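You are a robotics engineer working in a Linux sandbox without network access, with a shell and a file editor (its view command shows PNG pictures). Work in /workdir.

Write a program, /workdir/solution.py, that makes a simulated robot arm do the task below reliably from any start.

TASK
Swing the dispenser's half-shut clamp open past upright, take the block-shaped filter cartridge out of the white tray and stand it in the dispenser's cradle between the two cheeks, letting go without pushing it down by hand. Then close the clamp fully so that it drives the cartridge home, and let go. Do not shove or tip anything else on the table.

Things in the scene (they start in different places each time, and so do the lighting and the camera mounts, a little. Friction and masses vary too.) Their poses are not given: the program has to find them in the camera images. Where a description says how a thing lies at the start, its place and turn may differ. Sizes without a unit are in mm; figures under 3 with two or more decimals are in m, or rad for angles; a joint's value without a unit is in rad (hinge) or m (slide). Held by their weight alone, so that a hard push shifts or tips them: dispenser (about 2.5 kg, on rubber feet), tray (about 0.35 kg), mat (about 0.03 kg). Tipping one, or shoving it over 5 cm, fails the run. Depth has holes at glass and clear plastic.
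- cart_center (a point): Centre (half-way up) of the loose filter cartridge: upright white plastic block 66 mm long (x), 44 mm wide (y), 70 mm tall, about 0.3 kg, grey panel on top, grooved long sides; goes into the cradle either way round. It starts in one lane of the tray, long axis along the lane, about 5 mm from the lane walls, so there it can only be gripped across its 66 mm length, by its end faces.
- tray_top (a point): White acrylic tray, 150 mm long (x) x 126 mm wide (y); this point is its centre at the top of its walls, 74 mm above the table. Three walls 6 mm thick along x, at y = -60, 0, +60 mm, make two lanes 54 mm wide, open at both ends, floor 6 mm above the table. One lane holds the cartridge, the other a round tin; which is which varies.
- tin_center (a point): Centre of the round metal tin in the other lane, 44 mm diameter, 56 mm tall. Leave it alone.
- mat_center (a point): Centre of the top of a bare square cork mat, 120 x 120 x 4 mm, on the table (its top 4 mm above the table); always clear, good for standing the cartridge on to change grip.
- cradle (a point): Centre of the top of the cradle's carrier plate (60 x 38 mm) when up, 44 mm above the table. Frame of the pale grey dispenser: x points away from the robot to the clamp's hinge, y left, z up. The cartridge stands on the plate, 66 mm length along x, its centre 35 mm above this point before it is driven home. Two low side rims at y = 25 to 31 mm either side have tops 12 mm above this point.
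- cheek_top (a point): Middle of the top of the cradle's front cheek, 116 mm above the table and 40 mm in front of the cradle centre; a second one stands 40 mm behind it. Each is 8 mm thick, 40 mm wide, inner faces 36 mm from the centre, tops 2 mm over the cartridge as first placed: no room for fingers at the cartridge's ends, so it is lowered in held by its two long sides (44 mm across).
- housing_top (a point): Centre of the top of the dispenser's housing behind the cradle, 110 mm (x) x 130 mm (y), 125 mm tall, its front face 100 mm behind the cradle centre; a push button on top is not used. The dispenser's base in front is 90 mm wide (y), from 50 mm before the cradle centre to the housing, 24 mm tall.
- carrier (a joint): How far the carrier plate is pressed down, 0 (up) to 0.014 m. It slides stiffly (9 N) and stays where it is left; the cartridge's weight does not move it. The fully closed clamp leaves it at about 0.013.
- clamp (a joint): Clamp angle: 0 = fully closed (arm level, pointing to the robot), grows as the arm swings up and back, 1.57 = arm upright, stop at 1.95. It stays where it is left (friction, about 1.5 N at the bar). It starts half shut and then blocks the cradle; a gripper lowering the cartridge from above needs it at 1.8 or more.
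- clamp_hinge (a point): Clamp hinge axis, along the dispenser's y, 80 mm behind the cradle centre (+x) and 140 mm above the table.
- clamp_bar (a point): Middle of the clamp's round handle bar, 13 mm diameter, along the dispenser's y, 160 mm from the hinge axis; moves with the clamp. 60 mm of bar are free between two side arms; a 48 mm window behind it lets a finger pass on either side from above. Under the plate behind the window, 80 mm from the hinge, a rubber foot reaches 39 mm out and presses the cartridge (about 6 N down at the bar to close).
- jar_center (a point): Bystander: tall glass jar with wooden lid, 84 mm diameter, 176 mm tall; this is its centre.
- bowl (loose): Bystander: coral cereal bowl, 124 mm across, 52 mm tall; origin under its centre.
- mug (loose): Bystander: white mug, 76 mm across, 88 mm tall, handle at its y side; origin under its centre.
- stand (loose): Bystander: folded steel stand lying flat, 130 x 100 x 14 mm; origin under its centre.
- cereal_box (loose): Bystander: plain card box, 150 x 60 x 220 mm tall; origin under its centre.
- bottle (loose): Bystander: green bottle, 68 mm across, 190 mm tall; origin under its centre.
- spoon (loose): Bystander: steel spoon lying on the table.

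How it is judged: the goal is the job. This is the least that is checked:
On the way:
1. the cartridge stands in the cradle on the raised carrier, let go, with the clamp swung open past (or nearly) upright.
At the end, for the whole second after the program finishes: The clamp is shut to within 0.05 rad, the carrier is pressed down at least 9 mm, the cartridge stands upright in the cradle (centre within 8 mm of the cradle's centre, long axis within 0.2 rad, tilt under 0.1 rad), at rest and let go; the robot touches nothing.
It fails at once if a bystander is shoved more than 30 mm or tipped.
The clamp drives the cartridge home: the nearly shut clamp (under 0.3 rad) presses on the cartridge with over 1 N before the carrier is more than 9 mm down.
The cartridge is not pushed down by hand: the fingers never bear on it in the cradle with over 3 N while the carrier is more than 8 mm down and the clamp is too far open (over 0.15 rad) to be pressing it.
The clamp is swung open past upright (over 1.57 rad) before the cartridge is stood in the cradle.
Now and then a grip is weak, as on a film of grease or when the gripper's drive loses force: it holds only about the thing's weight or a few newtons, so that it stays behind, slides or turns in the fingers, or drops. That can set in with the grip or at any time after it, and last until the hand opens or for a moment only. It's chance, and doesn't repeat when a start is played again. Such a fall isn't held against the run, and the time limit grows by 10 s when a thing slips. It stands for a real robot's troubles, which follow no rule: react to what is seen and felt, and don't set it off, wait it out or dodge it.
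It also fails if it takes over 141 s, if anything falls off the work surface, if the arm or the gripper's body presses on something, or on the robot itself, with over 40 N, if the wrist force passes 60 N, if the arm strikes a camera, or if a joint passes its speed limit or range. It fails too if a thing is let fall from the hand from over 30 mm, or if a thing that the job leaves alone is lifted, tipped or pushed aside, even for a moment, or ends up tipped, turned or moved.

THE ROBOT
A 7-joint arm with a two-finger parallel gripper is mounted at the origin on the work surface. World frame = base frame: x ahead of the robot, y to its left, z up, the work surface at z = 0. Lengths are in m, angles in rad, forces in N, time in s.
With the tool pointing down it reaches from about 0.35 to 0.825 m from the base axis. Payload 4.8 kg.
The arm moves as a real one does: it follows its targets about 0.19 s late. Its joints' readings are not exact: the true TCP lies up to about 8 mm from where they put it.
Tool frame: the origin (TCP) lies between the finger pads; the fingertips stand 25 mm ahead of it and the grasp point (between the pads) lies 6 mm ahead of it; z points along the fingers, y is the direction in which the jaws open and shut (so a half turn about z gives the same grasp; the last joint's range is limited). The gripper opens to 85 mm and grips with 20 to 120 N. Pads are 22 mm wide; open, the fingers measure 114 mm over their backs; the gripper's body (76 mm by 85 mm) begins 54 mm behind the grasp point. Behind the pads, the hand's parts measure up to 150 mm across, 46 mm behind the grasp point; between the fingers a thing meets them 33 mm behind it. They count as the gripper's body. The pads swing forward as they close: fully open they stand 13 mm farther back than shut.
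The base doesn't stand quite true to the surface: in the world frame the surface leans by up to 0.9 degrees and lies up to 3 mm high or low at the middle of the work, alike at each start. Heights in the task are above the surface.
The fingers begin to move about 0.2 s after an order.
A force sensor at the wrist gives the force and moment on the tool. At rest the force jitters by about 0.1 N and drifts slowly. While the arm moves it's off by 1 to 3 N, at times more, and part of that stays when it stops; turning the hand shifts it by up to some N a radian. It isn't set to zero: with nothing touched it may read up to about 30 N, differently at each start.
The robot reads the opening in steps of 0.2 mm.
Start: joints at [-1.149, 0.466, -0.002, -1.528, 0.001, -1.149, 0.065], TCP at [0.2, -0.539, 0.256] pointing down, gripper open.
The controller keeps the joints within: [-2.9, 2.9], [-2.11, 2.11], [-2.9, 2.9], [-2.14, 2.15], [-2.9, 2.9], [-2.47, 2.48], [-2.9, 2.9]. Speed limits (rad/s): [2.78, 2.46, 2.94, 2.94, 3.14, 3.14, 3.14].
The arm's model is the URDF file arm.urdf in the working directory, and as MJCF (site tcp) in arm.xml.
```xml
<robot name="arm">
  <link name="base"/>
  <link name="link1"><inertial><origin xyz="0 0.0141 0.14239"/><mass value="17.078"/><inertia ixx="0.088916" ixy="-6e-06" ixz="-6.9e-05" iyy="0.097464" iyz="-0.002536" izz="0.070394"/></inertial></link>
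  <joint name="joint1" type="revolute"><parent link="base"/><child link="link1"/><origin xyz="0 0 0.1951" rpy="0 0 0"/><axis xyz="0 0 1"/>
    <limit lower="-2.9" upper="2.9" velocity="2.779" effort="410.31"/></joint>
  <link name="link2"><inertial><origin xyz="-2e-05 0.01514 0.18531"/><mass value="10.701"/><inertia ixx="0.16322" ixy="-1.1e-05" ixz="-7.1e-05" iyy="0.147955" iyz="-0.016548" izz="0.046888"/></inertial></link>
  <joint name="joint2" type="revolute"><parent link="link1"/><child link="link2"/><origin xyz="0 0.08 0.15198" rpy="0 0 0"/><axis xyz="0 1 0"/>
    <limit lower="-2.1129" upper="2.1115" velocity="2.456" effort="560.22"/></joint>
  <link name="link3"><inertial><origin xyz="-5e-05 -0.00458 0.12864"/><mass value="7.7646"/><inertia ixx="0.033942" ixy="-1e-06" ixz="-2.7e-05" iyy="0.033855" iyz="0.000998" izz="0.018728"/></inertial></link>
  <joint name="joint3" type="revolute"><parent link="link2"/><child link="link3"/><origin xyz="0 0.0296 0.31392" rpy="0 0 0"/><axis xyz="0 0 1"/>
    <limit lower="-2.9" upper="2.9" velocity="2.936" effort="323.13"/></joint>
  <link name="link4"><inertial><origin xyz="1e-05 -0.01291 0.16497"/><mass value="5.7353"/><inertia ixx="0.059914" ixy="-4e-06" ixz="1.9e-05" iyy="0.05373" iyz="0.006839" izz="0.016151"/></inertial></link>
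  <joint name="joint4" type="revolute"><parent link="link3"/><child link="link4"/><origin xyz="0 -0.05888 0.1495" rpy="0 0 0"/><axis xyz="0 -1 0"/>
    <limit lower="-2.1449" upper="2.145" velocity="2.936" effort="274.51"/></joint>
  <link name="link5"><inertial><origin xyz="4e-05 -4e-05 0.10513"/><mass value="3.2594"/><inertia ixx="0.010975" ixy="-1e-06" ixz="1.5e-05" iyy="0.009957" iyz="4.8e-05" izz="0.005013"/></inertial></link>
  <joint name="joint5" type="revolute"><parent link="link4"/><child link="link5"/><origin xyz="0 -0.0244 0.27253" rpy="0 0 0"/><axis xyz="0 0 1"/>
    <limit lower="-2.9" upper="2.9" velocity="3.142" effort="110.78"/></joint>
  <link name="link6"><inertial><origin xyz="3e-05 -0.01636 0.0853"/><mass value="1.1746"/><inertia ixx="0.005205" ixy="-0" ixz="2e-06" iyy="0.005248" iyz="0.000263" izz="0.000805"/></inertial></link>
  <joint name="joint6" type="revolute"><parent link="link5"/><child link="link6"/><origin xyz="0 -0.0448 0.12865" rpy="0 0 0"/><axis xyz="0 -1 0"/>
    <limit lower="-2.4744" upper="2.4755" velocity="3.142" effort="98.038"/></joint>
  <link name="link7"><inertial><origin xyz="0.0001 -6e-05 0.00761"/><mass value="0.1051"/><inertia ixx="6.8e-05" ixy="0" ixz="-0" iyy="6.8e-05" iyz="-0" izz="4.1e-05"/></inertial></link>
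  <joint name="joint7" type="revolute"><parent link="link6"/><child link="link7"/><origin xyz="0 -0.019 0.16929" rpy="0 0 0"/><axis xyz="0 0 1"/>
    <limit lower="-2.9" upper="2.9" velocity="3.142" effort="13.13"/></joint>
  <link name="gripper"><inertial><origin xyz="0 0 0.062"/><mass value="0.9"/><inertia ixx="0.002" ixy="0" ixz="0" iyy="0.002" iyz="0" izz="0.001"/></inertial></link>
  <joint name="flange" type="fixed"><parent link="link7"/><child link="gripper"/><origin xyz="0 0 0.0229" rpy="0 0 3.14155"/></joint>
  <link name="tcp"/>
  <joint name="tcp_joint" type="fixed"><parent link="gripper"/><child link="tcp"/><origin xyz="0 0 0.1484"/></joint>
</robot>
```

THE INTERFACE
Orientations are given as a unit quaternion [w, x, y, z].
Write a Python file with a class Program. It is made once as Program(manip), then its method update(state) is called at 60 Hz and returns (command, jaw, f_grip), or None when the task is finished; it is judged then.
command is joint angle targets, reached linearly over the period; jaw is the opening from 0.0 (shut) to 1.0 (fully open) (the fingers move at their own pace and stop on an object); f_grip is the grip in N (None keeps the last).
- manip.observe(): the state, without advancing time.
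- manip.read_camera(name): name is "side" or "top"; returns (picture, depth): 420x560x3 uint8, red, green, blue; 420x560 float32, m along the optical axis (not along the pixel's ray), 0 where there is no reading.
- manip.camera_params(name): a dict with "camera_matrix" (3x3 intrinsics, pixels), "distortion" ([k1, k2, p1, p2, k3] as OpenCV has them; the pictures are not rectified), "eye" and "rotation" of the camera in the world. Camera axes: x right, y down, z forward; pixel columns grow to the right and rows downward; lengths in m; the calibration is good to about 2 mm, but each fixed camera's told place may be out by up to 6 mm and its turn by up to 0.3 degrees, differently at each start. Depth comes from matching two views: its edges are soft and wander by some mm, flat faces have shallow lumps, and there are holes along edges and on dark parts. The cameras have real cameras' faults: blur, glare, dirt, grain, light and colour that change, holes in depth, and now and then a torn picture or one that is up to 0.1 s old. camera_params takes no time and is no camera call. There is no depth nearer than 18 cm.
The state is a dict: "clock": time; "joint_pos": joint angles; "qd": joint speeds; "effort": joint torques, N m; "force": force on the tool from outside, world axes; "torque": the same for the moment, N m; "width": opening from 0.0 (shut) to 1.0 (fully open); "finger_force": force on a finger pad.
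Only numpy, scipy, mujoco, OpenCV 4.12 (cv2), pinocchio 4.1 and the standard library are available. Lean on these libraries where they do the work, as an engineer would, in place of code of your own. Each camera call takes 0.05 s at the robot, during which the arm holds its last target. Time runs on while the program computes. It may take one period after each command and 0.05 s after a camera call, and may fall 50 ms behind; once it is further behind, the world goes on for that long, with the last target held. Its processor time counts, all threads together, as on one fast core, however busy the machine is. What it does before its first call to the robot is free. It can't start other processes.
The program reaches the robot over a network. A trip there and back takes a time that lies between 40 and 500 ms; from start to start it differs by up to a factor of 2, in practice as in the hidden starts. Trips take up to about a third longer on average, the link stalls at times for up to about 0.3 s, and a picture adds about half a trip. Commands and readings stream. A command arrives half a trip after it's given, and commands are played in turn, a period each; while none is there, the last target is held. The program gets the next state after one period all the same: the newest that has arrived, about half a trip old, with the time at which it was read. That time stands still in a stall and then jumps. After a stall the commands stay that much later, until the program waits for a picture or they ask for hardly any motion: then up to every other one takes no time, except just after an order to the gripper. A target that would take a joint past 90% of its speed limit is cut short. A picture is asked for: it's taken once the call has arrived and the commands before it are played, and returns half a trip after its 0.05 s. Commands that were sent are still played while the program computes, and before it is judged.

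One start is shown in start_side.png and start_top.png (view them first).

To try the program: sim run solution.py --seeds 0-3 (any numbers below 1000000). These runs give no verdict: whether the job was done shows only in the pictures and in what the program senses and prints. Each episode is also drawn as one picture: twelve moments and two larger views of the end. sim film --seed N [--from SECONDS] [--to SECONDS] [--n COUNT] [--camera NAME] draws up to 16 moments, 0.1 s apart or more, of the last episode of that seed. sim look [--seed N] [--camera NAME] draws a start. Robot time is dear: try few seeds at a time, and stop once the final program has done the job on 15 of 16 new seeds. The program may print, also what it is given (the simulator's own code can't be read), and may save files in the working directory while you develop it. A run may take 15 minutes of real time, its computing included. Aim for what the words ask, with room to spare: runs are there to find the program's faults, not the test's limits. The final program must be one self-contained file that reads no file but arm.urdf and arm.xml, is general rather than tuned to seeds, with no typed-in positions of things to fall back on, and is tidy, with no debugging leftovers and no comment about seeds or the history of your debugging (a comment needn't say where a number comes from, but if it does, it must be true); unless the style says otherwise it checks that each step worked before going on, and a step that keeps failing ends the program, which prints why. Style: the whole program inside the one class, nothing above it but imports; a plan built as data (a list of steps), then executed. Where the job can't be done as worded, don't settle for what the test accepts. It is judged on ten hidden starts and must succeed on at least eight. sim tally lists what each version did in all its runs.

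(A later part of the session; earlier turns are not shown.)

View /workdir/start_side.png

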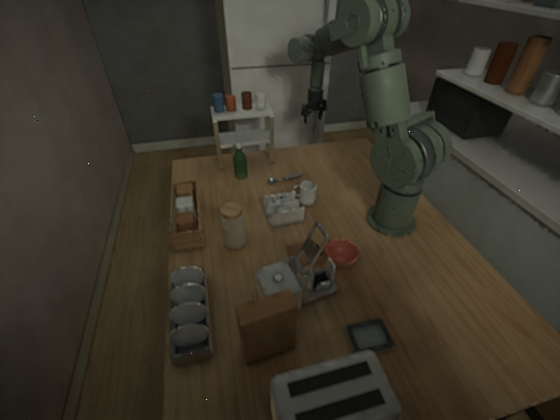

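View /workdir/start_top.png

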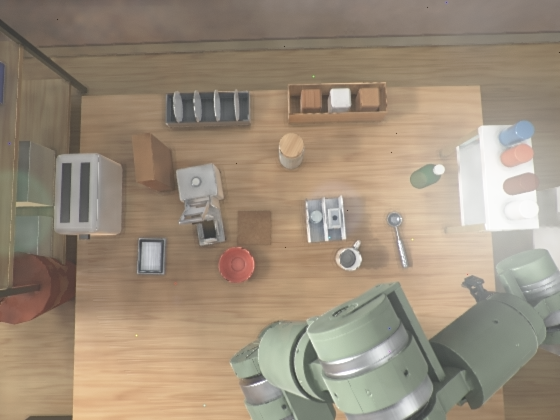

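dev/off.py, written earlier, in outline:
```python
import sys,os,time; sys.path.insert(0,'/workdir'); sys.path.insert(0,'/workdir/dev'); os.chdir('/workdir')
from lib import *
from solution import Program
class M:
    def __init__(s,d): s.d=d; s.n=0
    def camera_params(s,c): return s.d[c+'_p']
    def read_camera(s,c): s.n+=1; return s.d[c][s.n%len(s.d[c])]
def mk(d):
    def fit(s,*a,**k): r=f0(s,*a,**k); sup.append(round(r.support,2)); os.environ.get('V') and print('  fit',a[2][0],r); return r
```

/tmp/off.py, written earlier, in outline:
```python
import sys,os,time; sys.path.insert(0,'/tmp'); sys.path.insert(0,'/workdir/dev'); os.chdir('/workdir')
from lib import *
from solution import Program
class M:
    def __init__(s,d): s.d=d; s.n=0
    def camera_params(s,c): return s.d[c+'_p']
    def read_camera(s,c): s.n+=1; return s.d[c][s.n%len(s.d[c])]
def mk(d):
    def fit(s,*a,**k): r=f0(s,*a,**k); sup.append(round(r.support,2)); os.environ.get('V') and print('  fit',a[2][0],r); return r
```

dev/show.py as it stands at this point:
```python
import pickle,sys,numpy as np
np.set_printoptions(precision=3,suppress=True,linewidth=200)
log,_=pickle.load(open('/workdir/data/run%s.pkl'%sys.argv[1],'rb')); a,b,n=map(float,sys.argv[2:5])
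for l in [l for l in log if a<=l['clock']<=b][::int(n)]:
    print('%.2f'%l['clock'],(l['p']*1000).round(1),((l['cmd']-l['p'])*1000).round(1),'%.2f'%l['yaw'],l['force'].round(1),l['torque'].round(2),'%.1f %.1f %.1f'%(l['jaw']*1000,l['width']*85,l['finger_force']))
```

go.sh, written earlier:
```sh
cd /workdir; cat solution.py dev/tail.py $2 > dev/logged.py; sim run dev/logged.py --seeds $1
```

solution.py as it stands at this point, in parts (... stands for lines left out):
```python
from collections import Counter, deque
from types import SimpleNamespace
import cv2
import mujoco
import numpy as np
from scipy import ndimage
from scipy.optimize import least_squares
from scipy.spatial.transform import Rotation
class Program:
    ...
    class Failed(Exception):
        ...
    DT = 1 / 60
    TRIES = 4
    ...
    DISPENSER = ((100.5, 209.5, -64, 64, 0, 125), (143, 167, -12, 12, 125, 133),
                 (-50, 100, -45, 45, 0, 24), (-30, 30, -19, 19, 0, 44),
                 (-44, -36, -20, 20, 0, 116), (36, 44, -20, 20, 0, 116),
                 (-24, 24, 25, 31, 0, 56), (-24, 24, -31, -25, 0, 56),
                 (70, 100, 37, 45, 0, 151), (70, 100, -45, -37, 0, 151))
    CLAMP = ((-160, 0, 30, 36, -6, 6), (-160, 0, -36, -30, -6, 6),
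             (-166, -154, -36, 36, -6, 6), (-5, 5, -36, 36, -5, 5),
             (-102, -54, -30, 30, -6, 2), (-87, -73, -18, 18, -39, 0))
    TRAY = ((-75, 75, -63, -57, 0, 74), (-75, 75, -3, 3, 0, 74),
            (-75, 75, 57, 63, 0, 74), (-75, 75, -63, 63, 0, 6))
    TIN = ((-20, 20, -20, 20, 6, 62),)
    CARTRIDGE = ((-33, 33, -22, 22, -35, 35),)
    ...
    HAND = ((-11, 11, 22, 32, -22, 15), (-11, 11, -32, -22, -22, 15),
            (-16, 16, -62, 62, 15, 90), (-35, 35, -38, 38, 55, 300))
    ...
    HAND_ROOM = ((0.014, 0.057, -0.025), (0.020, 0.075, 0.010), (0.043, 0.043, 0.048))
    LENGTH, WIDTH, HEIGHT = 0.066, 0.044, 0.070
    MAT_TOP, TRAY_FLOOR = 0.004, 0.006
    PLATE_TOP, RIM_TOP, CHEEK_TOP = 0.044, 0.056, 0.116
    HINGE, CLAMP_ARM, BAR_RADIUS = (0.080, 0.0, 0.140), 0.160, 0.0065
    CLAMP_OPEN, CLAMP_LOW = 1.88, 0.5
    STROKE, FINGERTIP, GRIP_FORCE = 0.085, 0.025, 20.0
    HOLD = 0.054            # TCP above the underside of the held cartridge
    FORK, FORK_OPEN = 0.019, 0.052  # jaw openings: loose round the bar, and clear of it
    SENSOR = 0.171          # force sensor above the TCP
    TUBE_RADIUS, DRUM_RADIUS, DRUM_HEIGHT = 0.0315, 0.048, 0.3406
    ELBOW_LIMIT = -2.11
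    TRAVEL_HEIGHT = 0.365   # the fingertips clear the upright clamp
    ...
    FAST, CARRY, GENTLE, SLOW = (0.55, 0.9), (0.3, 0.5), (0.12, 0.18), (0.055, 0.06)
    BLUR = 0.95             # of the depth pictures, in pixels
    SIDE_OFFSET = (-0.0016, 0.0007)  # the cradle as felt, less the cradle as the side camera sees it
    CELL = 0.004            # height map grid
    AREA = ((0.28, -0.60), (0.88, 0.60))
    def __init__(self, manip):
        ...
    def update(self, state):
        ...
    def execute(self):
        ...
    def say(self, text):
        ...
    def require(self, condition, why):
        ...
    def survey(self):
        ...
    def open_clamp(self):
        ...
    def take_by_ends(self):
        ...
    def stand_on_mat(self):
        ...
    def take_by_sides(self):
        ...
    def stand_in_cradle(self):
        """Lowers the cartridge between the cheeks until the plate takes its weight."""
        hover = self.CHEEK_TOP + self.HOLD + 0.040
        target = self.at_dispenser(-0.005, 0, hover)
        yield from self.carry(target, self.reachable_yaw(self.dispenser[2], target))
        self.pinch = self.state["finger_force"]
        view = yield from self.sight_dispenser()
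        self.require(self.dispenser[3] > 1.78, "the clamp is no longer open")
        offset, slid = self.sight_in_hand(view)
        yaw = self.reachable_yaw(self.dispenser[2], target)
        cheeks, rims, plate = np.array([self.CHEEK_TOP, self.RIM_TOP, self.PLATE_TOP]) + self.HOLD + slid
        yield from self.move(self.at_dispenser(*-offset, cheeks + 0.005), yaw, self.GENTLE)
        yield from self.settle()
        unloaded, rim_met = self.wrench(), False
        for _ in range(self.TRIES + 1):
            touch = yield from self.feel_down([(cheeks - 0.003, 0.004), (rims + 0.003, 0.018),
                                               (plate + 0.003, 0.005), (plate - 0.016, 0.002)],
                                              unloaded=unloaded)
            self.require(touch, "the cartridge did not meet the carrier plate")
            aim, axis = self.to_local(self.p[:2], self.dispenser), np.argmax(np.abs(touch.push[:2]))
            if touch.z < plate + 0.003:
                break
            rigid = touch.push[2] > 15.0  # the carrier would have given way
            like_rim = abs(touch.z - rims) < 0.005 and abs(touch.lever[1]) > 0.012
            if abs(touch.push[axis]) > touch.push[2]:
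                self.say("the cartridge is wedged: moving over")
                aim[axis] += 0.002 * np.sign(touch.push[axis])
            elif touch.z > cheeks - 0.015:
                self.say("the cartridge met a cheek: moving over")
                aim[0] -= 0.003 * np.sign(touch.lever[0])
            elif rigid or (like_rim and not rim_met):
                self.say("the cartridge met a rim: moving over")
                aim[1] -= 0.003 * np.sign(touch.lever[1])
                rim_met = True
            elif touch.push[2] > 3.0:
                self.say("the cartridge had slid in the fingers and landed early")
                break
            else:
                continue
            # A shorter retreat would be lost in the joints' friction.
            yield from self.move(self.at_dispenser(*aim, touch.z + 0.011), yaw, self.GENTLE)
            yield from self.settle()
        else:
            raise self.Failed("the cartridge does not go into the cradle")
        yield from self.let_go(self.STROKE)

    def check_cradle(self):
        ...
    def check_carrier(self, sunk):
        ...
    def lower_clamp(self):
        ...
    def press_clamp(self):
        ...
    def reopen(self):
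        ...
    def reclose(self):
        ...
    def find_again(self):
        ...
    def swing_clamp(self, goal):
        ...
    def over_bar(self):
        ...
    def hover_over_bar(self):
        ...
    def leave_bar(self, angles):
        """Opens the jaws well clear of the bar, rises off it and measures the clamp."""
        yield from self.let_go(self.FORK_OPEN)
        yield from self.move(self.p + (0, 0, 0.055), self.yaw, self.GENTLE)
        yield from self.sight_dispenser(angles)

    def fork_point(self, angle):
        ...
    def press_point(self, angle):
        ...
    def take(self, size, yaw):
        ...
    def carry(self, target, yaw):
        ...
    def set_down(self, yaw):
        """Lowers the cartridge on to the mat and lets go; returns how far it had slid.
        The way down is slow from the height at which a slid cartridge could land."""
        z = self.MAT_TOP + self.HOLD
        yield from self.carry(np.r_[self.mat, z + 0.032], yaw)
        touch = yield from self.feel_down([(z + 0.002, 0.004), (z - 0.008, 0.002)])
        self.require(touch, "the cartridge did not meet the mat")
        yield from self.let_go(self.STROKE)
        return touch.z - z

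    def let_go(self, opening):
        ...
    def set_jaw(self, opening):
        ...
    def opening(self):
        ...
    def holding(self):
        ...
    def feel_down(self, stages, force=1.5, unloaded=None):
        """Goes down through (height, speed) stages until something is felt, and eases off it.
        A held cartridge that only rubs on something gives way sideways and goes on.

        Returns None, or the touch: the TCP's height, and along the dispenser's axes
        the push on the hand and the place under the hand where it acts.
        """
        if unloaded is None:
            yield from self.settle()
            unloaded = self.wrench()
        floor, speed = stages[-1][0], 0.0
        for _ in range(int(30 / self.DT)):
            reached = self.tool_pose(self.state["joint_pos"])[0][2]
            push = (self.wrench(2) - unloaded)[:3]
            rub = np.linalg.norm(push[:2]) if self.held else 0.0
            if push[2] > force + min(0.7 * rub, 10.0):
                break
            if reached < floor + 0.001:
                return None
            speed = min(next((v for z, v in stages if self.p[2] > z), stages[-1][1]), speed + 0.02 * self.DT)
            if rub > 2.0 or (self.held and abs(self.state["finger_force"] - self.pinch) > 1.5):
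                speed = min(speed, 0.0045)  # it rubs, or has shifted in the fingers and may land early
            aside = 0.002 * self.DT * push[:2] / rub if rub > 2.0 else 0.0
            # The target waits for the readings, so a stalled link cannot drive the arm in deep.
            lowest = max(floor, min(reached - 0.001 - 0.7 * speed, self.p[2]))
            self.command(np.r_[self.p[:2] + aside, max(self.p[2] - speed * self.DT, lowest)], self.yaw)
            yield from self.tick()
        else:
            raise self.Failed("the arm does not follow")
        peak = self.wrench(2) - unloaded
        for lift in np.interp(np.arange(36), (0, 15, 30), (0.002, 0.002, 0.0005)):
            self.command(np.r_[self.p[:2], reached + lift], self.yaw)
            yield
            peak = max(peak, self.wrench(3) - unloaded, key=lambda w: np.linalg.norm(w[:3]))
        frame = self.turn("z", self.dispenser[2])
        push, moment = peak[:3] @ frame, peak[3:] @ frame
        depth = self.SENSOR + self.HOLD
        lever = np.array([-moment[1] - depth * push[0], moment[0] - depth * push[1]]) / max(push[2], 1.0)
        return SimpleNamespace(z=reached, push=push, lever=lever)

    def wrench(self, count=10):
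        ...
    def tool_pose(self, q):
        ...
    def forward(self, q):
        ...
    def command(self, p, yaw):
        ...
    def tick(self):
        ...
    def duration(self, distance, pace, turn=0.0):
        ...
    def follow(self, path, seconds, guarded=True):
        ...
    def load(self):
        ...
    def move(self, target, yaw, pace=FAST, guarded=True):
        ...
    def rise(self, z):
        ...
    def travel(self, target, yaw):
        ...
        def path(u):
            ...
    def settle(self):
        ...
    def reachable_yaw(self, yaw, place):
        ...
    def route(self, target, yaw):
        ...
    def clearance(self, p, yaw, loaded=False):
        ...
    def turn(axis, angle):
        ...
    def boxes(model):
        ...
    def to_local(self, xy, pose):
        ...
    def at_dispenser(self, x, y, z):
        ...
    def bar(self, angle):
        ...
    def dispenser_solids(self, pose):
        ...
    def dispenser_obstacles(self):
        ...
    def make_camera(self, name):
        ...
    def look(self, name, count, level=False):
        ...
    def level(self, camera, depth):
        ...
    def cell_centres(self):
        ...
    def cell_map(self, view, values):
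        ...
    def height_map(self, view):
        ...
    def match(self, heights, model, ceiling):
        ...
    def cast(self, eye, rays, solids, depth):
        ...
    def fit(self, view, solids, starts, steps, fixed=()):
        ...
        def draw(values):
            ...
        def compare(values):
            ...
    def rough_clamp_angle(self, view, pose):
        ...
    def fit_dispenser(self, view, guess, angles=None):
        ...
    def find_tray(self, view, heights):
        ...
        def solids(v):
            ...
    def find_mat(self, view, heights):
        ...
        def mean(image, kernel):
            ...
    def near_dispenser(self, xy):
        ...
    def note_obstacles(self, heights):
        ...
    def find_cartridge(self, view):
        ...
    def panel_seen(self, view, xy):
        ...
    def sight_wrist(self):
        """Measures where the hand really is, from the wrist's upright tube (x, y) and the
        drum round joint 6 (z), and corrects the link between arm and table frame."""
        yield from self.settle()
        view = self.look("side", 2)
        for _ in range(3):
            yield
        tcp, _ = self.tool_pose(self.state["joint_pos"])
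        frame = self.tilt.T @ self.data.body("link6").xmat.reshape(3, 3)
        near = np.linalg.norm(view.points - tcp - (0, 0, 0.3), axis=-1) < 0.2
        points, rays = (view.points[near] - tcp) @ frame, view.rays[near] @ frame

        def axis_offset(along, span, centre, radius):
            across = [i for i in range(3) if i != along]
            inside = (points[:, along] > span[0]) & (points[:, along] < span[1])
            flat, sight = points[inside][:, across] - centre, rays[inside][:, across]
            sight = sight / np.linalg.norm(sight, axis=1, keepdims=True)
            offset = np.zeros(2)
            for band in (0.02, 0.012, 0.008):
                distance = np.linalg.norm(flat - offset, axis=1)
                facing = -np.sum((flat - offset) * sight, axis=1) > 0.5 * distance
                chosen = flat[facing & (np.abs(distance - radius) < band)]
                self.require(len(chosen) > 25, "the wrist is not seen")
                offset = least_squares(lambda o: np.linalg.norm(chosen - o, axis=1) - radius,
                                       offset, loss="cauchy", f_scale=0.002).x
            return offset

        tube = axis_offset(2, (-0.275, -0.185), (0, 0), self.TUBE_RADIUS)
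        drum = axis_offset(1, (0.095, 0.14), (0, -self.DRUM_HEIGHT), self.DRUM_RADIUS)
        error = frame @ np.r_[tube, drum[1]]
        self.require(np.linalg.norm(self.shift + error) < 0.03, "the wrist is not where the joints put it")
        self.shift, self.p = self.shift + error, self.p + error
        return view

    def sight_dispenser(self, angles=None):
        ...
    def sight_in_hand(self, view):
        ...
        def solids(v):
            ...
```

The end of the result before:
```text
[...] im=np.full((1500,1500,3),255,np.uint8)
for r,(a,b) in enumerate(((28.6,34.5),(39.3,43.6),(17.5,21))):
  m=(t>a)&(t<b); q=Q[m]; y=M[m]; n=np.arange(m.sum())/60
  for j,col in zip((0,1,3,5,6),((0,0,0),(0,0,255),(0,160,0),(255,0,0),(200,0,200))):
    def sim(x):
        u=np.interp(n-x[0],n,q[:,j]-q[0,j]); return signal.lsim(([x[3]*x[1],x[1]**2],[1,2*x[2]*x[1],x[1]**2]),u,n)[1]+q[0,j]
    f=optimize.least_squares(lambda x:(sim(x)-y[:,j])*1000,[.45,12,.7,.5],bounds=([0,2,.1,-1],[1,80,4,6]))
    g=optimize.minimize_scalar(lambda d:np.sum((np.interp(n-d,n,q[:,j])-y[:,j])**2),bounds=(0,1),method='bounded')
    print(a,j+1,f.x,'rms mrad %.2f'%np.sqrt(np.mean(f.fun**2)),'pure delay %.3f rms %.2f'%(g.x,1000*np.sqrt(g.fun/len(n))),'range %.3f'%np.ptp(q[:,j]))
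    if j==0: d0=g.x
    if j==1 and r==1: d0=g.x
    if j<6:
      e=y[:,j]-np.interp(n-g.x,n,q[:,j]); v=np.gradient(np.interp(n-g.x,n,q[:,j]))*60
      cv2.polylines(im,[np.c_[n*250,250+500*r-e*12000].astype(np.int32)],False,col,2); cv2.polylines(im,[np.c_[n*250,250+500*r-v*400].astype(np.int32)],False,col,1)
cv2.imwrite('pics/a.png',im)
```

```bash
cd /workdir && cat > dev/w2.py <<'E'
import pickle,numpy as np,cv2,mujoco,sys
np.set_printoptions(precision=3,suppress=True,linewidth=200)
V=pickle.load(open('/workdir/data/wr.pkl','rb'))
m=mujoco.MjModel.from_xml_path('/workdir/arm.xml'); d=mujoco.MjData(m)
ims=[]
for n,v,q,t,s in V[2:4]:
    d.qpos[:]=q; mujoco.mj_kinematics(m,d); tcp=d.site('tcp').xpos@t+s
    frame=t.T@d.body('link6').xmat.reshape(3,3)
    near=np.linalg.norm(v.points-tcp-(0,0,.3),axis=-1)<.25
    P=(v.points[near]-tcp)@frame; R=v.rays[near]@frame
    print(tcp, R.mean(0))
    for ax in((0,2),(1,2)):
        im=np.full((700,600,3),255,np.uint8)
        for p in P: cv2.circle(im,(int(300+p[ax[0]]*1400),int(650+p[ax[1]]*1400)),1,(0,0,255) if .095<p[1]<.14 else (255,0,0) if -.275<p[2]<-.185 else (0,0,0),-1)
        if ax[0]==0: cv2.circle(im,(300,int(650-.3406*1400)),int(.048*1400),(0,160,0),1)
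        ims.append(im)
    ins=(P[:,1]>.095)&(P[:,1]<.14); f=P[ins][:,[0,2]]-(0,-.3406); sg=R[ins][:,[0,2]]; sg/=np.linalg.norm(sg,axis=1)[:,None]
    dist=np.linalg.norm(f,axis=1); fc=-np.sum(f*sg,1)>.5*dist
    print('drum',ins.sum(),fc.sum(),(fc&(abs(dist-.048)<.02)).sum(),(fc&(abs(dist-.048)<.008)).sum())
    ins=(P[:,2]>-.275)&(P[:,2]<-.185); f=P[ins][:,[0,1]]; sg=R[ins][:,[0,1]]; sg/=np.linalg.norm(sg,axis=1)[:,None]
    dist=np.linalg.norm(f,axis=1); fc=-np.sum(f*sg,1)>.5*dist
    print('tube',ins.sum(),fc.sum(),(fc&(abs(dist-.0315)<.02)).sum(),(fc&(abs(dist-.0315)<.008)).sum())
cv2.imwrite('/workdir/dev/pics/wr.png',np.hstack(ims))
E
python dev/w2.py; cat dev/w.py | head -50
```

View /workdir/dev/pics/wr.png

```text
[ 0.552 -0.144  0.365] [ 0.083 -1.086  0.261]
drum 1972 103 103 103
tube 306 303 295 80
[ 0.552 -0.144  0.419] [ 0.084 -1.119  0.222]
drum 1795 22 22 22
tube 401 394 385 81
from off import *
from scipy.optimize import least_squares
from types import SimpleNamespace as NS
np.set_printoptions(precision=1)
ims=[]
for rid in sys.argv[1:]:
  log,views=pickle.load(open('data/run%s.pkl'%rid,'rb')); p=Program(M(load(0)))
  for n,v in enumerate(views[2:]):
    if v['cam']!='side': continue
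    l=min(log,key=lambda l:abs(l['clock']-v['t']-.01)); p.tilt=v['tilt']; p.shift=np.zeros(3)
    tcp,yaw=p.tool_pose(l['joint_pos']); F=p.tilt.T@p.data.body('link6').xmat.reshape(3,3)
    P=v['eye']+v['rays']*v['depth'][...,None]; near=np.linalg.norm(P-tcp-(0,0,.2),axis=-1)<.3
    Q=P[near]-tcp; ry=v['rays'][near]; out=[]
    for lo,hi,r0 in((.255,.28,.0315),(.23,.255,.0315),(.205,.23,.0315),(.18,.205,.0315),(.125,.147,.0375)):
        m=(Q[:,2]>lo)&(Q[:,2]<hi); U=Q[m,:2]; s=ry[m,:2]/np.linalg.norm(ry[m,:2],axis=1)[:,None]; o=np.zeros(2)
        for band in(.02,.012,.008):
            d=np.linalg.norm(U-o,axis=1); c=U[(-((U-o)*s).sum(1)>.5*d)&(abs(d-r0)<band)]
            o=least_squares(lambda o:np.linalg.norm(c-o,axis=1)-r0,o,loss='cauchy',f_scale=.002).x
        out.append(o*1000)
    print(rid,'%.0f'%v['t'],tcp*1000,'yaw %.2f'%yaw,*out)
    if n in(3,):
        p.shift=views[n+3]['shift']; p.p=tcp+p.shift; p.yaw=yaw; p.dispenser=views[n+3]['disp']; view=NS(eye=v['eye'],rays=v['rays'],depth=v['depth']); fr=p.turn('z',yaw)
        f=p.fit(view,lambda u:[(fr@p.turn('y',u[3]),p.p+fr@(u[0],u[1],-.019+u[2]),p.CARTRIDGE)],[(0,0,0,0)],(.002,.002,.002,.05),p.dispenser_solids(p.dispenser)+[(fr,p.p,p.HAND)])
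        print('   in hand',f.value*1000,f.support,p.shift*1000)
        S=8; c=v['pic'].mean(0); c=(255*(c/np.percentile(c,99.5))**.6).clip(0,255).astype(np.uint8)[...,::-1]
        R=v['rays']; A=np.linalg.lstsq(np.c_[np.indices((420,560))[::-1].reshape(2,-1).T,np.ones(420*560)][::97],R.reshape(-1,3)[::97],rcond=None)[0]
        def px(w): h=(w-v['eye'])@np.linalg.inv(A); return h[:2]/h[2]
        c0=(px(p.p)-(55,70)).astype(int); im=cv2.resize(c[c0[1]:c0[1]+120,c0[0]:c0[0]+110],None,fx=S,fy=S,interpolation=cv2.INTER_CUBIC)
        for Fr,o,mod in p.dispenser_solids(p.dispenser)[:1]+[(fr,p.p-(0,0,.019),p.CARTRIDGE)]:
            for b in p.boxes(mod):
                for z in ((1,) if len(mod)>1 else (0,1)):
                  cv2.polylines(im,[np.array([(px(o+Fr@(b[0,i],b[1,j],b[2,z]))-c0+.5)*S for i,j in((0,0),(0,1),(1,1),(1,0))],np.int32)],True,(0,0,255),1)
        cv2.polylines(im,[np.array([(px(p.p+(0,0,z))-c0+.5)*S for z in(0,.3)],np.int32)],False,(0,255,255),1)
        ims.append(im)
cv2.imwrite('pics/a.png',np.hstack(ims))
```

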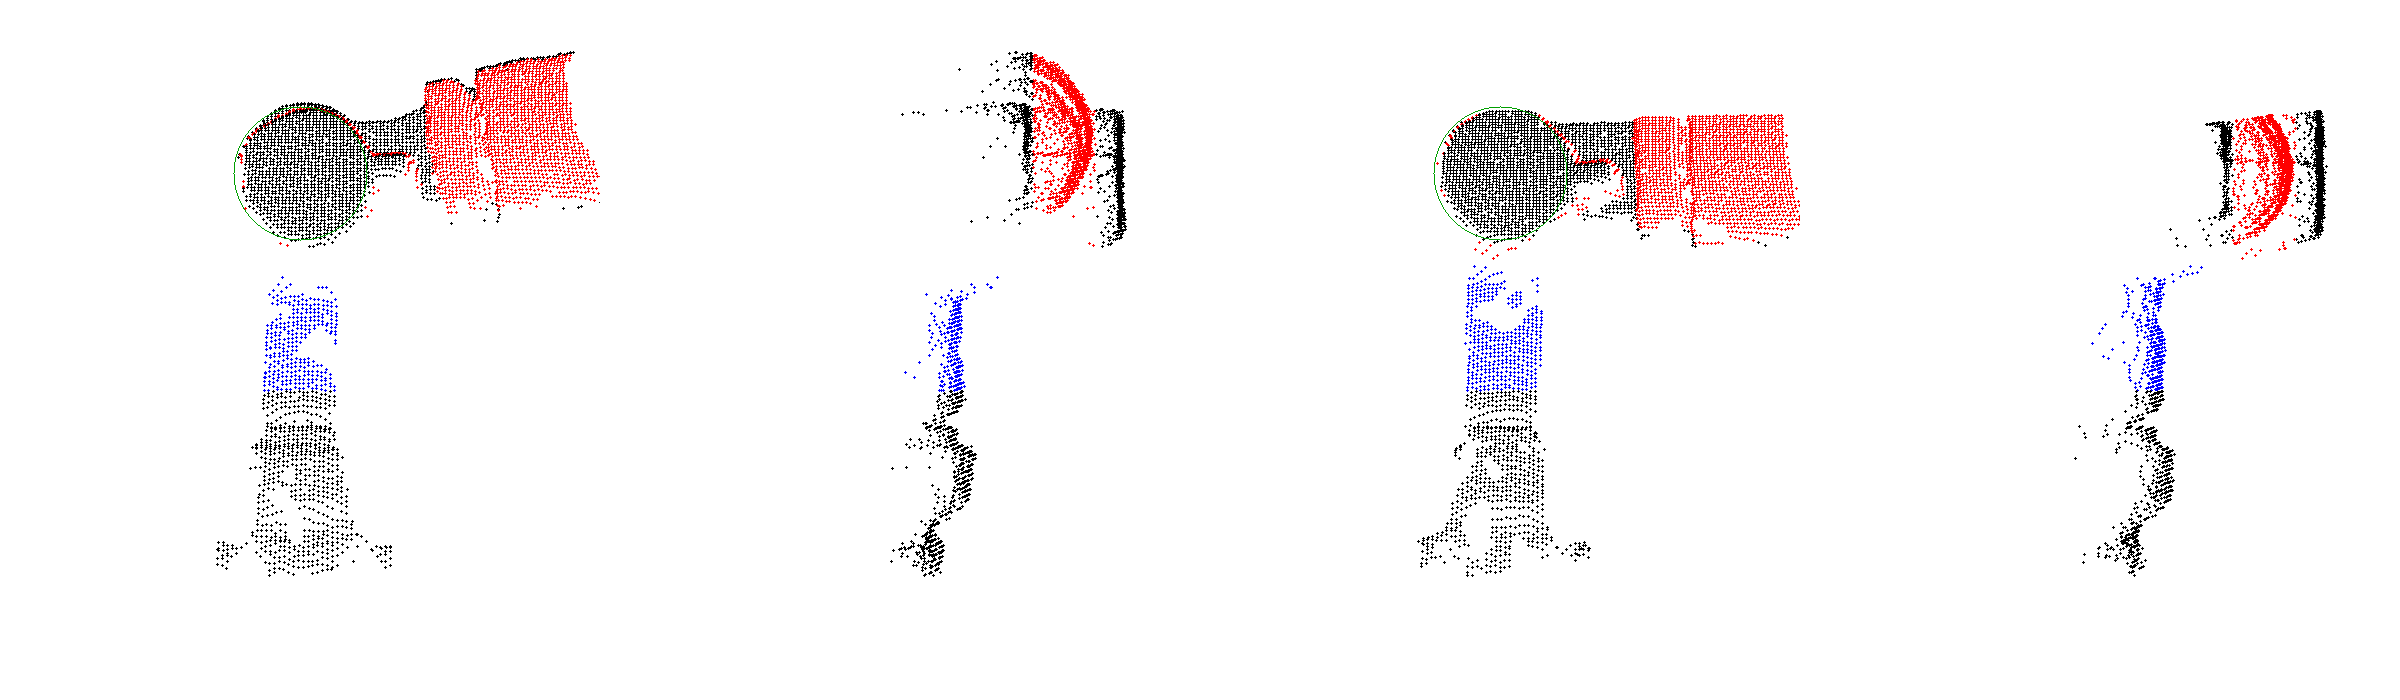

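```bash
cd /workdir && cat > dev/w3.py <<'E'
import pickle,numpy as np,cv2,mujoco,sys
from scipy.optimize import least_squares
np.set_printoptions(precision=4,suppress=True,linewidth=200)
V=pickle.load(open('/workdir/data/wr.pkl','rb'))
m=mujoco.MjModel.from_xml_path('/workdir/arm.xml'); d=mujoco.MjData(m)
for n,v,q,t,s in V[2:]:
    if n!='side': continue
    d.qpos[:]=q; mujoco.mj_kinematics(m,d); tcp=d.site('tcp').xpos@t+s
    frame=t.T@d.body('link6').xmat.reshape(3,3)
    near=np.linalg.norm(v.points-tcp-(0,0,.3),axis=-1)<.2
    points=(v.points[near]-tcp)@frame; rays=v.rays[near]@frame
    def axis_offset(along, span, centre, radius):
        across = [i for i in range(3) if i != along]
        inside = (points[:, along] > span[0]) & (points[:, along] < span[1])
        flat, sight = points[inside][:, across] - centre, rays[inside][:, across]
        sight = sight / np.linalg.norm(sight, axis=1, keepdims=True)
        offset = np.zeros(2)
        for band in (0.02, 0.012, 0.008):
            distance = np.linalg.norm(flat - offset, axis=1)
            facing = -np.sum((flat - offset) * sight, axis=1) > 0.5 * distance
            chosen = flat[facing & (np.abs(distance - radius) < band)]
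            if len(chosen)<3: break
            offset = least_squares(lambda o: np.linalg.norm(chosen - o, axis=1) - radius, offset, loss="cauchy", f_scale=0.002).x
            print('  ',along,len(chosen),offset)
        return offset
    print(tcp)
    axis_offset(2, (-0.275, -0.185), (0, 0), .0315); axis_offset(1, (0.095, 0.14), (0, -.3406), .048)
E
python dev/w3.py
```

```text
[ 0.5523 -0.1443  0.3653]
   2 295 [0.0039 0.0113]
   2 280 [0.0037 0.0113]
   2 280 [0.0037 0.0113]
   1 103 [0.0063 0.0024]
   1 106 [0.0062 0.0025]
   1 106 [0.0062 0.0025]
[ 0.5518 -0.1441  0.4194]
   2 385 [0.0048 0.0121]
   2 352 [0.0046 0.0121]
   2 351 [0.0046 0.0121]
   1 22 [0.0041 0.0019]
   1 25 [0.0042 0.0019]
   1 25 [0.0042 0.0019]
```

```bash
cd /workdir && cat > dev/w4.py <<'E'
from off import *
import pickle,traceback
V=pickle.load(open('/workdir/data/wr.pkl','rb'))
log,_=pickle.load(open('/workdir/data/run370875.pkl','rb'))
print([ (v[0]) for v in V])
for n,v,q,t,s in V[2:]:
    p=Program(M(load(0))); p.tilt=t; p.shift=s; p.state=dict(joint_pos=q); p.look=lambda *a:v; p.settle=lambda:iter(()); p.p=np.zeros(3)
    try: list(p.sight_wrist()); print(p.shift)
    except Exception: traceback.print_exc()
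E
python dev/w4.py; python dev/show.py 370875 6 9 3
```

```text
['top', 'side', 'side', 'side']
[-0.0015  0.0118 -0.0025]
6.01 [ 533.6 -203.8  366.8] [18.2 59.5 -1.8] -1.73 [ 6.1 22.6 20.2] [ 0.37  0.53 -0.71] 52.0 51.9 0.0
6.05 [ 537.8 -192.5  366.8] [14.1 48.2 -2.1] -1.73 [ 5.2 22.4 20. ] [ 0.38  0.52 -0.7 ] 52.0 51.9 0.0
6.10 [ 541.8 -180.6  366.8] [10.  36.4 -2.1] -1.73 [ 6.6 22.7 19.3] [ 0.4   0.54 -0.71] 52.0 51.9 0.0
6.16 [ 545.5 -169.2  366.8] [ 6.3 25.  -2.2] -1.73 [ 6.5 22.5 19.5] [ 0.4   0.51 -0.72] 52.0 51.9 0.0
6.21 [ 547.8 -161.6  366.8] [ 4.  17.3 -2.2] -1.73 [ 6.8 22.6 19.2] [ 0.39  0.51 -0.73] 52.0 51.9 0.0
6.25 [ 549.2 -156.6  366.8] [ 2.6 12.4 -2.2] -1.73 [ 6.5 22.7 19.2] [ 0.4   0.54 -0.71] 52.0 51.9 0.0
6.31 [ 550.6 -151.7  366.8] [ 1.2  7.4 -2.2] -1.73 [ 6.6 22.  19.2] [ 0.37  0.52 -0.71] 52.0 51.9 0.0
6.35 [ 551.3 -149.1  366.7] [ 0.6  4.9 -2.1] -1.73 [ 6.3 21.8 19.4] [ 0.38  0.52 -0.72] 52.0 51.9 0.0
6.41 [ 551.7 -147.   366.6] [ 0.1  2.7 -1.9] -1.73 [ 6.1 21.8 19.3] [ 0.38  0.53 -0.71] 52.0 51.9 0.0
6.46 [ 551.9 -146.4  366.5] [-0.1  2.1 -1.8] -1.73 [ 6.3 21.7 19.3] [ 0.36  0.52 -0.72] 52.0 51.9 0.0
6.51 [ 551.9 -146.2  366.5] [-0.1  1.9 -1.8] -1.73 [ 6.2 21.6 19.1] [ 0.36  0.53 -0.7 ] 52.0 51.9 0.0
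6.56 [ 551.9 -146.   366.4] [-0.1  1.7 -1.8] -1.73 [ 6.2 21.5 19.2] [ 0.36  0.53 -0.7 ] 52.0 51.9 0.0
6.61 [ 552.  -145.8  366.4] [-0.2  1.5 -1.7] -1.73 [ 6.3 21.5 19.4] [ 0.35  0.52 -0.71] 52.0 51.9 0.0
6.66 [ 552.  -145.6  366.3] [-0.2  1.4 -1.7] -1.73 [ 6.2 21.2 19.4] [ 0.35  0.54 -0.7 ] 52.0 51.9 0.0
6.70 [ 552.  -145.5  366.3] [-0.2  1.3 -1.7] -1.73 [ 6.2 21.4 19.5] [ 0.35  0.53 -0.7 ] 52.0 51.9 0.0
6.76 [ 552.  -145.4  366.3] [-0.2  1.2 -1.7] -1.73 [ 6.1 21.4 19.3] [ 0.35  0.54 -0.73] 52.0 51.9 0.0
6.81 [ 552.  -145.4  366.3] [-0.2  1.1 -1.7] -1.73 [ 6.  21.4 19.4] [ 0.36  0.54 -0.69] 52.0 51.9 0.0
6.86 [ 552.  -145.3  366.3] [-0.2  1.1 -1.6] -1.73 [ 6.1 21.4 19.3] [ 0.35  0.53 -0.69] 52.0 51.9 0.0
6.90 [ 552.  -145.3  366.3] [-0.2  1.  -1.6] -1.73 [ 6.1 21.5 19.4] [ 0.35  0.52 -0.72] 52.0 51.9 0.0
6.95 [ 552.1 -145.2  366.3] [-0.2  1.  -1.6] -1.73 [ 6.2 21.5 19.5] [ 0.34  0.53 -0.72] 52.0 51.9 0.0
7.00 [ 552.1 -145.2  366.3] [-0.3  0.9 -1.6] -1.73 [ 6.1 21.2 19.4] [ 0.33  0.53 -0.7 ] 52.0 51.9 0.0
7.06 [ 552.1 -144.9  366.3] [-0.3  0.6 -1.6] -1.73 [ 6.3 21.4 19.5] [ 0.35  0.54 -0.69] 52.0 51.9 0.0
7.11 [ 552.2 -144.7  366.3] [-0.4  0.4 -1.6] -1.73 [ 6.2 21.5 19.5] [ 0.35  0.54 -0.7 ] 52.0 51.9 0.0
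7.16 [ 552.2 -144.5  366.3] [-0.4  0.2 -1.6] -1.73 [ 6.1 21.3 19.4] [ 0.35  0.55 -0.7 ] 52.0 51.9 0.0
7.21 [ 552.3 -144.4  366.1] [-0.5  0.1 -1.5] -1.73 [ 6.4 21.6 19.6] [ 0.35  0.54 -0.71] 52.0 51.9 0.0
7.26 [ 552.3 -144.3  365.9] [-0.5  0.1 -1.3] -1.73 [ 6.3 21.3 19.7] [ 0.38  0.54 -0.71] 52.0 51.9 0.0
7.31 [ 552.3 -144.3  365.7] [-0.5  0.  -1. ] -1.73 [ 6.2 21.4 19.7] [ 0.37  0.52 -0.7 ] 52.0 51.9 0.0
7.36 [ 552.3 -144.3  365.5] [-0.5  0.  -0.8] -1.73 [ 6.2 21.3 19.6] [ 0.36  0.56 -0.72] 52.0 51.9 0.0
7.41 [ 552.3 -144.3  365.3] [-0.5  0.  -0.7] -1.73 [ 6.2 21.4 19.7] [ 0.36  0.52 -0.72] 52.0 51.9 0.0
8.33 [ 551.4 -144.1  364.3] [ 0.4 -0.2  0.3] -1.73 [ 6.3 21.5 19.6] [ 0.37  0.53 -0.72] 52.0 51.9 0.0
8.38 [ 551.6 -144.1  364.3] [ 0.2 -0.1  0.3] -1.73 [ 6.6 21.6 19.6] [ 0.36  0.52 -0.71] 52.0 51.9 0.0
8.44 [ 551.8 -144.2  364.3] [ 0.  -0.1  0.5] -1.73 [ 6.6 21.5 19.5] [ 0.35  0.54 -0.73] 52.0 51.9 0.0
8.49 [ 551.8 -144.2  364.3] [ 0.  -0.1  0.8] -1.73 [ 6.6 21.5 19.7] [ 0.34  0.54 -0.72] 52.0 51.9 0.0
8.54 [ 551.8 -144.2  364.3] [ 0.  -0.1  1.5] -1.73 [ 6.6 21.4 19.7] [ 0.36  0.53 -0.73] 52.0 51.9 0.0
8.59 [ 551.8 -144.2  364.3] [ 0.  -0.1  2.6] -1.73 [ 6.6 21.4 19.6] [ 0.36  0.55 -0.7 ] 52.0 51.9 0.0
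8.64 [ 551.8 -144.2  364.3] [ 0.  -0.1  4.1] -1.73 [ 6.5 21.5 19.7] [ 0.36  0.55 -0.73] 52.0 51.9 0.0
8.69 [ 551.8 -144.2  364.3] [ 0.  -0.1  6. ] -1.73 [ 6.5 21.5 19.7] [ 0.36  0.53 -0.72] 52.0 51.9 0.0
8.73 [ 551.8 -144.2  364.3] [ 0.  -0.1  8.4] -1.73 [ 6.5 21.5 19.6] [ 0.34  0.54 -0.7 ] 52.0 51.9 0.0
8.79 [ 551.8 -144.2  364.3] [ 0.  -0.1 11.2] -1.73 [ 6.5 21.5 19.7] [ 0.33  0.54 -0.71] 52.0 51.9 0.0
8.83 [ 551.8 -144.2  364.3] [ 0.  -0.1 14.4] -1.73 [ 6.5 21.5 19.7] [ 0.34  0.54 -0.71] 52.0 51.9 0.0
8.88 [ 551.8 -144.2  364.3] [ 0.  -0.1 17.8] -1.73 [ 6.5 21.5 19.6] [ 0.34  0.54 -0.73] 52.0 51.9 0.0
8.94 [ 551.8 -144.2  364.3] [ 0.  -0.1 21.5] -1.73 [ 6.6 21.5 19.8] [ 0.35  0.54 -0.71] 52.0 51.9 0.0
8.99 [ 551.8 -144.2  364.3] [ 0.  -0.1 25.3] -1.73 [ 6.6 21.5 19.5] [ 0.35  0.54 -0.71] 52.0 51.9 0.0
Traceback (most recent call last):
  File "/workdir/dev/w4.py", line 8, in <module>
    try: list(p.sight_wrist()); print(p.shift)
         ~~~~^^^^^^^^^^^^^^^^^
  File "/workdir/solution.py", line 878, in sight_wrist
    drum = axis_offset(1, (0.095, 0.14), (0, -self.DRUM_HEIGHT), self.DRUM_RADIUS)
  File "/workdir/solution.py", line 872, in axis_offset
    self.require(len(chosen) > 25, "the wrist is not seen")
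    ~~~~~~~~~~~~^^^^^^^^^^^^^^^^^^^^^^^^^^^^^^^^^^^^^^^^^^^
  File "/workdir/solution.py", line 132, in require
    raise self.Failed(why)
solution.Program.Failed: the wrist is not seen
```

```bash
cd /workdir && cat >> dev/w4.py <<'E'
n,v,q,t,s=V[2]
for l in [l for l in log if 7.38<l['clock']<8.42]:
    p=Program(M(load(0))); p.tilt=t; p.shift=s; p.state=l; p.look=lambda *a:v; p.settle=lambda:iter(()); p.p=np.zeros(3)
    try: list(p.sight_wrist()); print(l['clock'],p.shift,l['joint_pos'])
    except Exception: print(l['clock'],traceback.format_exc()[-420:-300],l['joint_pos'])
E
python dev/w4.py 2>/dev/null; cat dev/logged.py | tail -8
```

```text
['top', 'side', 'side', 'side']
[-0.0015  0.0118 -0.0025]
7.3833 /workdir/solution.py", line 877, in sight_wrist
    tube = axis_offset(2, (-0.275, -0.185), (0, 0), self.TUBE_RADIUS)
   [-0.1889  0.4045 -0.0015 -1.3497  0.0007 -1.397   1.5374]
7.4083 [-0.0015  0.0118 -0.0025] [-0.1889  0.4046 -0.0015 -1.3497  0.0007 -1.397   1.5374]
7.4167 [-0.0015  0.0118 -0.0025] [-0.1889  0.4046 -0.0015 -1.3497  0.0007 -1.397   1.5374]
8.325 /workdir/solution.py", line 877, in sight_wrist
    tube = axis_offset(2, (-0.275, -0.185), (0, 0), self.TUBE_RADIUS)
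   [-0.1889  0.4048 -0.0015 -1.3519  0.0007 -1.397   1.5374]
8.3333 /workdir/solution.py", line 877, in sight_wrist
    tube = axis_offset(2, (-0.275, -0.185), (0, 0), self.TUBE_RADIUS)
   [-0.1889  0.4048 -0.0015 -1.3519  0.0007 -1.397   1.5374]
8.3583 /workdir/solution.py", line 877, in sight_wrist
    tube = axis_offset(2, (-0.275, -0.185), (0, 0), self.TUBE_RADIUS)
   [-0.1889  0.4048 -0.0015 -1.3519  0.0007 -1.397   1.5374]
8.375 /workdir/solution.py", line 877, in sight_wrist
    tube = axis_offset(2, (-0.275, -0.185), (0, 0), self.TUBE_RADIUS)
   [-0.1889  0.4048 -0.0015 -1.3519  0.0007 -1.3967  1.5374]
8.3833 /workdir/solution.py", line 877, in sight_wrist
    tube = axis_offset(2, (-0.275, -0.185), (0, 0), self.TUBE_RADIUS)
   [-0.1889  0.4048 -0.0015 -1.3519  0.0007 -1.3965  1.5374]
8.4083 /workdir/solution.py", line 877, in sight_wrist
    tube = axis_offset(2, (-0.275, -0.185), (0, 0), self.TUBE_RADIUS)
   [-0.1889  0.4048 -0.0015 -1.3519  0.0007 -1.396   1.5374]
        L=[l for l in s.log[n:] if l['width']*85<45]; L=s.log[-500:]; f=np.array([l['force'] for l in L]); m=np.array([l['width']*85<45 for l in L])
        print('          swing peak %.1f N, outside fork %.1f'%(np.linalg.norm(f-f[-1],axis=1)[m].max(),max(l['finger_force'] for l in L if l['width']*85>45)))

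B2=Program
class Program(B2):
    TRIES=2
    def look(s,name,count,level=False):
        v=B2.look(s,name,count,level); s.views.append((name,v,s.state['joint_pos'],s.tilt,s.shift)); pickle.dump(s.views,open('/workdir/data/wr.pkl','wb')); return v
```

```bash
cd /workdir && python - <<'E'
s=open('solution.py').read()
def rep(a,b):
    global s
    assert s.count(a)==1,(a,s.count(a))
    s=s.replace(a,b)
rep("for band in (0.02, 0.012, 0.008):\n                distance","for band in (0.025, 0.012, 0.008):\n                distance")
rep("""                self.require(len(chosen) > 25, "the wrist is not seen")
                offset = least_squares(lambda o: np.linalg.norm(chosen - o, axis=1) - radius,
                                       offset, loss="cauchy", f_scale=0.002).x
""","""                if len(chosen) < 25:
                    return None
                # Unbounded, the circle could flip to the near side of the arc that is seen.
                offset = least_squares(lambda o: np.linalg.norm(chosen - o, axis=1) - radius, offset,
                                       bounds=(-0.025, 0.025), x_scale=0.003, loss="cauchy", f_scale=0.002).x
""")
rep("""        error = frame @ np.r_[tube, drum[1]]
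""","""        self.require(tube is not None, "the wrist is not seen")
        # End-on, the drum shows too little of its side; the last height then stands.
        error = frame @ np.r_[tube, 0.0 if drum is None else drum[1]]
""")
rep("""        yield from self.move(self.p + (0, 0, 0.055), self.yaw, self.GENTLE)
        yield from self.sight_dispenser(angles)
""","""        z = min(self.p[2] + 0.055, self.TRAVEL_HEIGHT + 0.005)
        yield from self.move(np.r_[self.p[:2], z], self.yaw, self.GENTLE)
        yield from self.sight_dispenser(angles)
""")
rep("""[(z + 0.002, 0.004), (z - 0.008, 0.002)]""","""[(z + 0.005, 0.0025), (z - 0.008, 0.002)]""")
rep("""[(cheeks - 0.003, 0.004), (rims + 0.003, 0.018),
                                               (plate + 0.003, 0.005), (plate - 0.016, 0.002)]""",
"""[(cheeks - 0.003, 0.004), (rims + 0.003, 0.018),
                                               (plate + 0.003, 0.0035), (plate - 0.016, 0.002)]""")
rep("reached - 0.001 - 0.7 * speed","reached - 0.0005 - 0.55 * speed")
rep("for _ in range(int(30 / self.DT)):","for _ in range(int(35 / self.DT)):")
open('solution.py','w').write(s)
E
python dev/w4.py; bash dev/go.sh 200,203; sim tally | tail -2
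```

```text
['top', 'side', 'side', 'side']
[-0.0015  0.0118 -0.0025]
[-0.0022  0.0128  0.    ]
7.3833 [-0.0015  0.0118 -0.0026] [-0.1889  0.4045 -0.0015 -1.3497  0.0007 -1.397   1.5374]
7.4083 [-0.0015  0.0118 -0.0025] [-0.1889  0.4046 -0.0015 -1.3497  0.0007 -1.397   1.5374]
7.4167 [-0.0015  0.0118 -0.0025] [-0.1889  0.4046 -0.0015 -1.3497  0.0007 -1.397   1.5374]
8.325 [-0.0011  0.0117 -0.0015] [-0.1889  0.4048 -0.0015 -1.3519  0.0007 -1.397   1.5374]
8.3333 [-0.0011  0.0117 -0.0015] [-0.1889  0.4048 -0.0015 -1.3519  0.0007 -1.397   1.5374]
8.3583 [-0.0011  0.0117 -0.0015] [-0.1889  0.4048 -0.0015 -1.3519  0.0007 -1.397   1.5374]
8.375 [-0.0011  0.0118 -0.0015] [-0.1889  0.4048 -0.0015 -1.3519  0.0007 -1.3967  1.5374]
8.3833 [-0.0012  0.0118 -0.0015] [-0.1889  0.4048 -0.0015 -1.3519  0.0007 -1.3965  1.5374]
8.4083 [-0.0012  0.0118 -0.0015] [-0.1889  0.4048 -0.0015 -1.3519  0.0007 -1.396   1.5374]
seed 200: ran (98.22 s, 1.13 s of it while the program computed)
  peaks (forces smoothed over 0.04 s; joint_speed as a share of its limit): {'wrist_N': 24.25, 'joint_speed': 0.57}
  printed:
              fit [ 0.5123 -0.1516 -0.1586  1.3115] 0.96
              fit [ 0.5149 -0.1389 -0.1557  1.3112] 0.92
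              fit [ 0.5163  0.1898 -0.1322 -0.0027  0.0303  0.002 ] 0.92
       0.0 s  survey: done
              shift [-0.5415 12.4398 -1.3254]
              shift [-0.0867 12.2808 -0.6049]
              fit [ 0.5153 -0.1393 -0.1539  1.8811] 0.92
              swing peak 3.3 N, outside fork 0.0
      15.8 s  open clamp: done
              shift [-1.4685 12.7006 -1.1905]
      23.8 s  take by the ends: done
              touch 43.9 z=59.5 [-6. 11.] [-2.7 -5.  26. ] beyond 0.2
      44.5 s  stand on mat: done
      49.5 s  take by the sides: done
              shift [ 2.221   9.8355 -0.9731]
              fit [ 0.5155 -0.1382 -0.1598  1.8749] 0.94
              fit [ 0.0002  0.0037 -0.0001 -0.0502] 0.93
              fit [-0.0002  0.0046  0.0004] 0.92
              touch 67.0 z=98.4 [ 4. 14.] [-2.9  0.3  8.9] beyond 0.3
      67.8 s  stand in cradle: done
              shift [ 0.0308 12.5086 -0.6215]
              fit [ 0.515  -0.1387 -0.1562  1.879 ] 0.91
              fit [ 0.0011 -0.0016] 0.91
      74.5 s  check cradle: done
              shift [ 2.8215 10.9709 -2.7367]
              fit [ 0.5152 -0.1389 -0.1549  0.5011] 0.9
              swing peak 3.6 N, outside fork 0.0
      83.5 s  lower clamp: done
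              touch 93.4 z=170.9 [5. 2.] [-1.6  1.6 16.5] beyond 0.6
              shift [ 1.7019 11.8786 -2.2913]
              fit [ 0.5153 -0.1388 -0.1561 -0.0105] 0.9
      96.6 s  clamp angle: felt -0.004 rad, seen -0.010 rad
      96.6 s  press clamp: done
      96.6 s  finished: the clamp is shut on the cartridge
    id 370875
seed 203: ran (108.25 s, 1.17 s of it while the program computed)
  peaks (forces smoothed over 0.04 s; joint_speed as a share of its limit): {'wrist_N': 33.29, 'joint_speed': 0.57}
  printed:
              fit [ 0.4695 -0.3274 -0.1256  1.0697] 0.95
              fit [ 0.4649 -0.3338 -0.1358  1.0502] 0.93
              fit [ 0.5697  0.3234 -0.3166  0.0105  0.0304 -0.0012] 0.91
       0.0 s  survey: done
              shift [-4.1595  3.398  -1.484 ]
              shift [-4.2188  4.2563 -2.2794]
              fit [ 0.4648 -0.334  -0.1347  1.8873] 0.96
              swing peak 4.2 N, outside fork 0.0
      17.6 s  open clamp: done
              shift [-5.5714  5.3113  1.4427]
      27.6 s  take by the ends: done
              touch 48.2 z=61.2 [-18.   7.] [-5.2  3.  36.3] beyond 0.2
      48.9 s  stand on mat: done
      54.2 s  take by the sides: done
              shift [-2.8475  3.7504 -1.2294]
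              fit [ 0.4644 -0.3345 -0.1327  1.8924] 0.95
              fit [-0.0008  0.0015 -0.0031 -0.031 ] 0.77
              fit [-0.0007  0.0022 -0.0034] 0.81
              touch 75.0 z=95.7 [ 3. 15.] [-2.9  1.7  9. ] beyond 0.6
      75.8 s  stand in cradle: done
              shift [-4.7432  3.6159 -2.5534]
              fit [ 0.4647 -0.3342 -0.1346  1.9021] 0.93
              fit [-0.0017 -0.0027] 0.89
      82.7 s  check cradle: done
              shift [-2.9788  3.6066 -2.2873]
              fit [ 0.4648 -0.3346 -0.1273  0.5159] 0.93
              swing peak 3.2 N, outside fork 0.0
      92.6 s  lower clamp: done
              touch 102.8 z=171.1 [11. -4.] [-8.1  3.4 25.1] beyond 0.4
              shift [-4.6105  3.819  -2.438 ]
              fit [ 0.4644 -0.3345 -0.1319 -0.0232] 0.92
     106.5 s  clamp angle: felt -0.003 rad, seen -0.013 rad
     106.5 s  press clamp: done
     106.5 s  finished: the clamp is shut on the cartridge
    id 382142
seed 200 drawn, picture: /workdir/pics/film_51_200.png
seed 203 drawn, picture: /workdir/pics/film_51_203.png
2 run
version 18, dev/logged.py: 2 runs, on seeds 200,203; peak wrist force 33 N, highest fall 0 mm, largest shift of a thing to be left alone 0 mm
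The program as it stands hasn't run.
```

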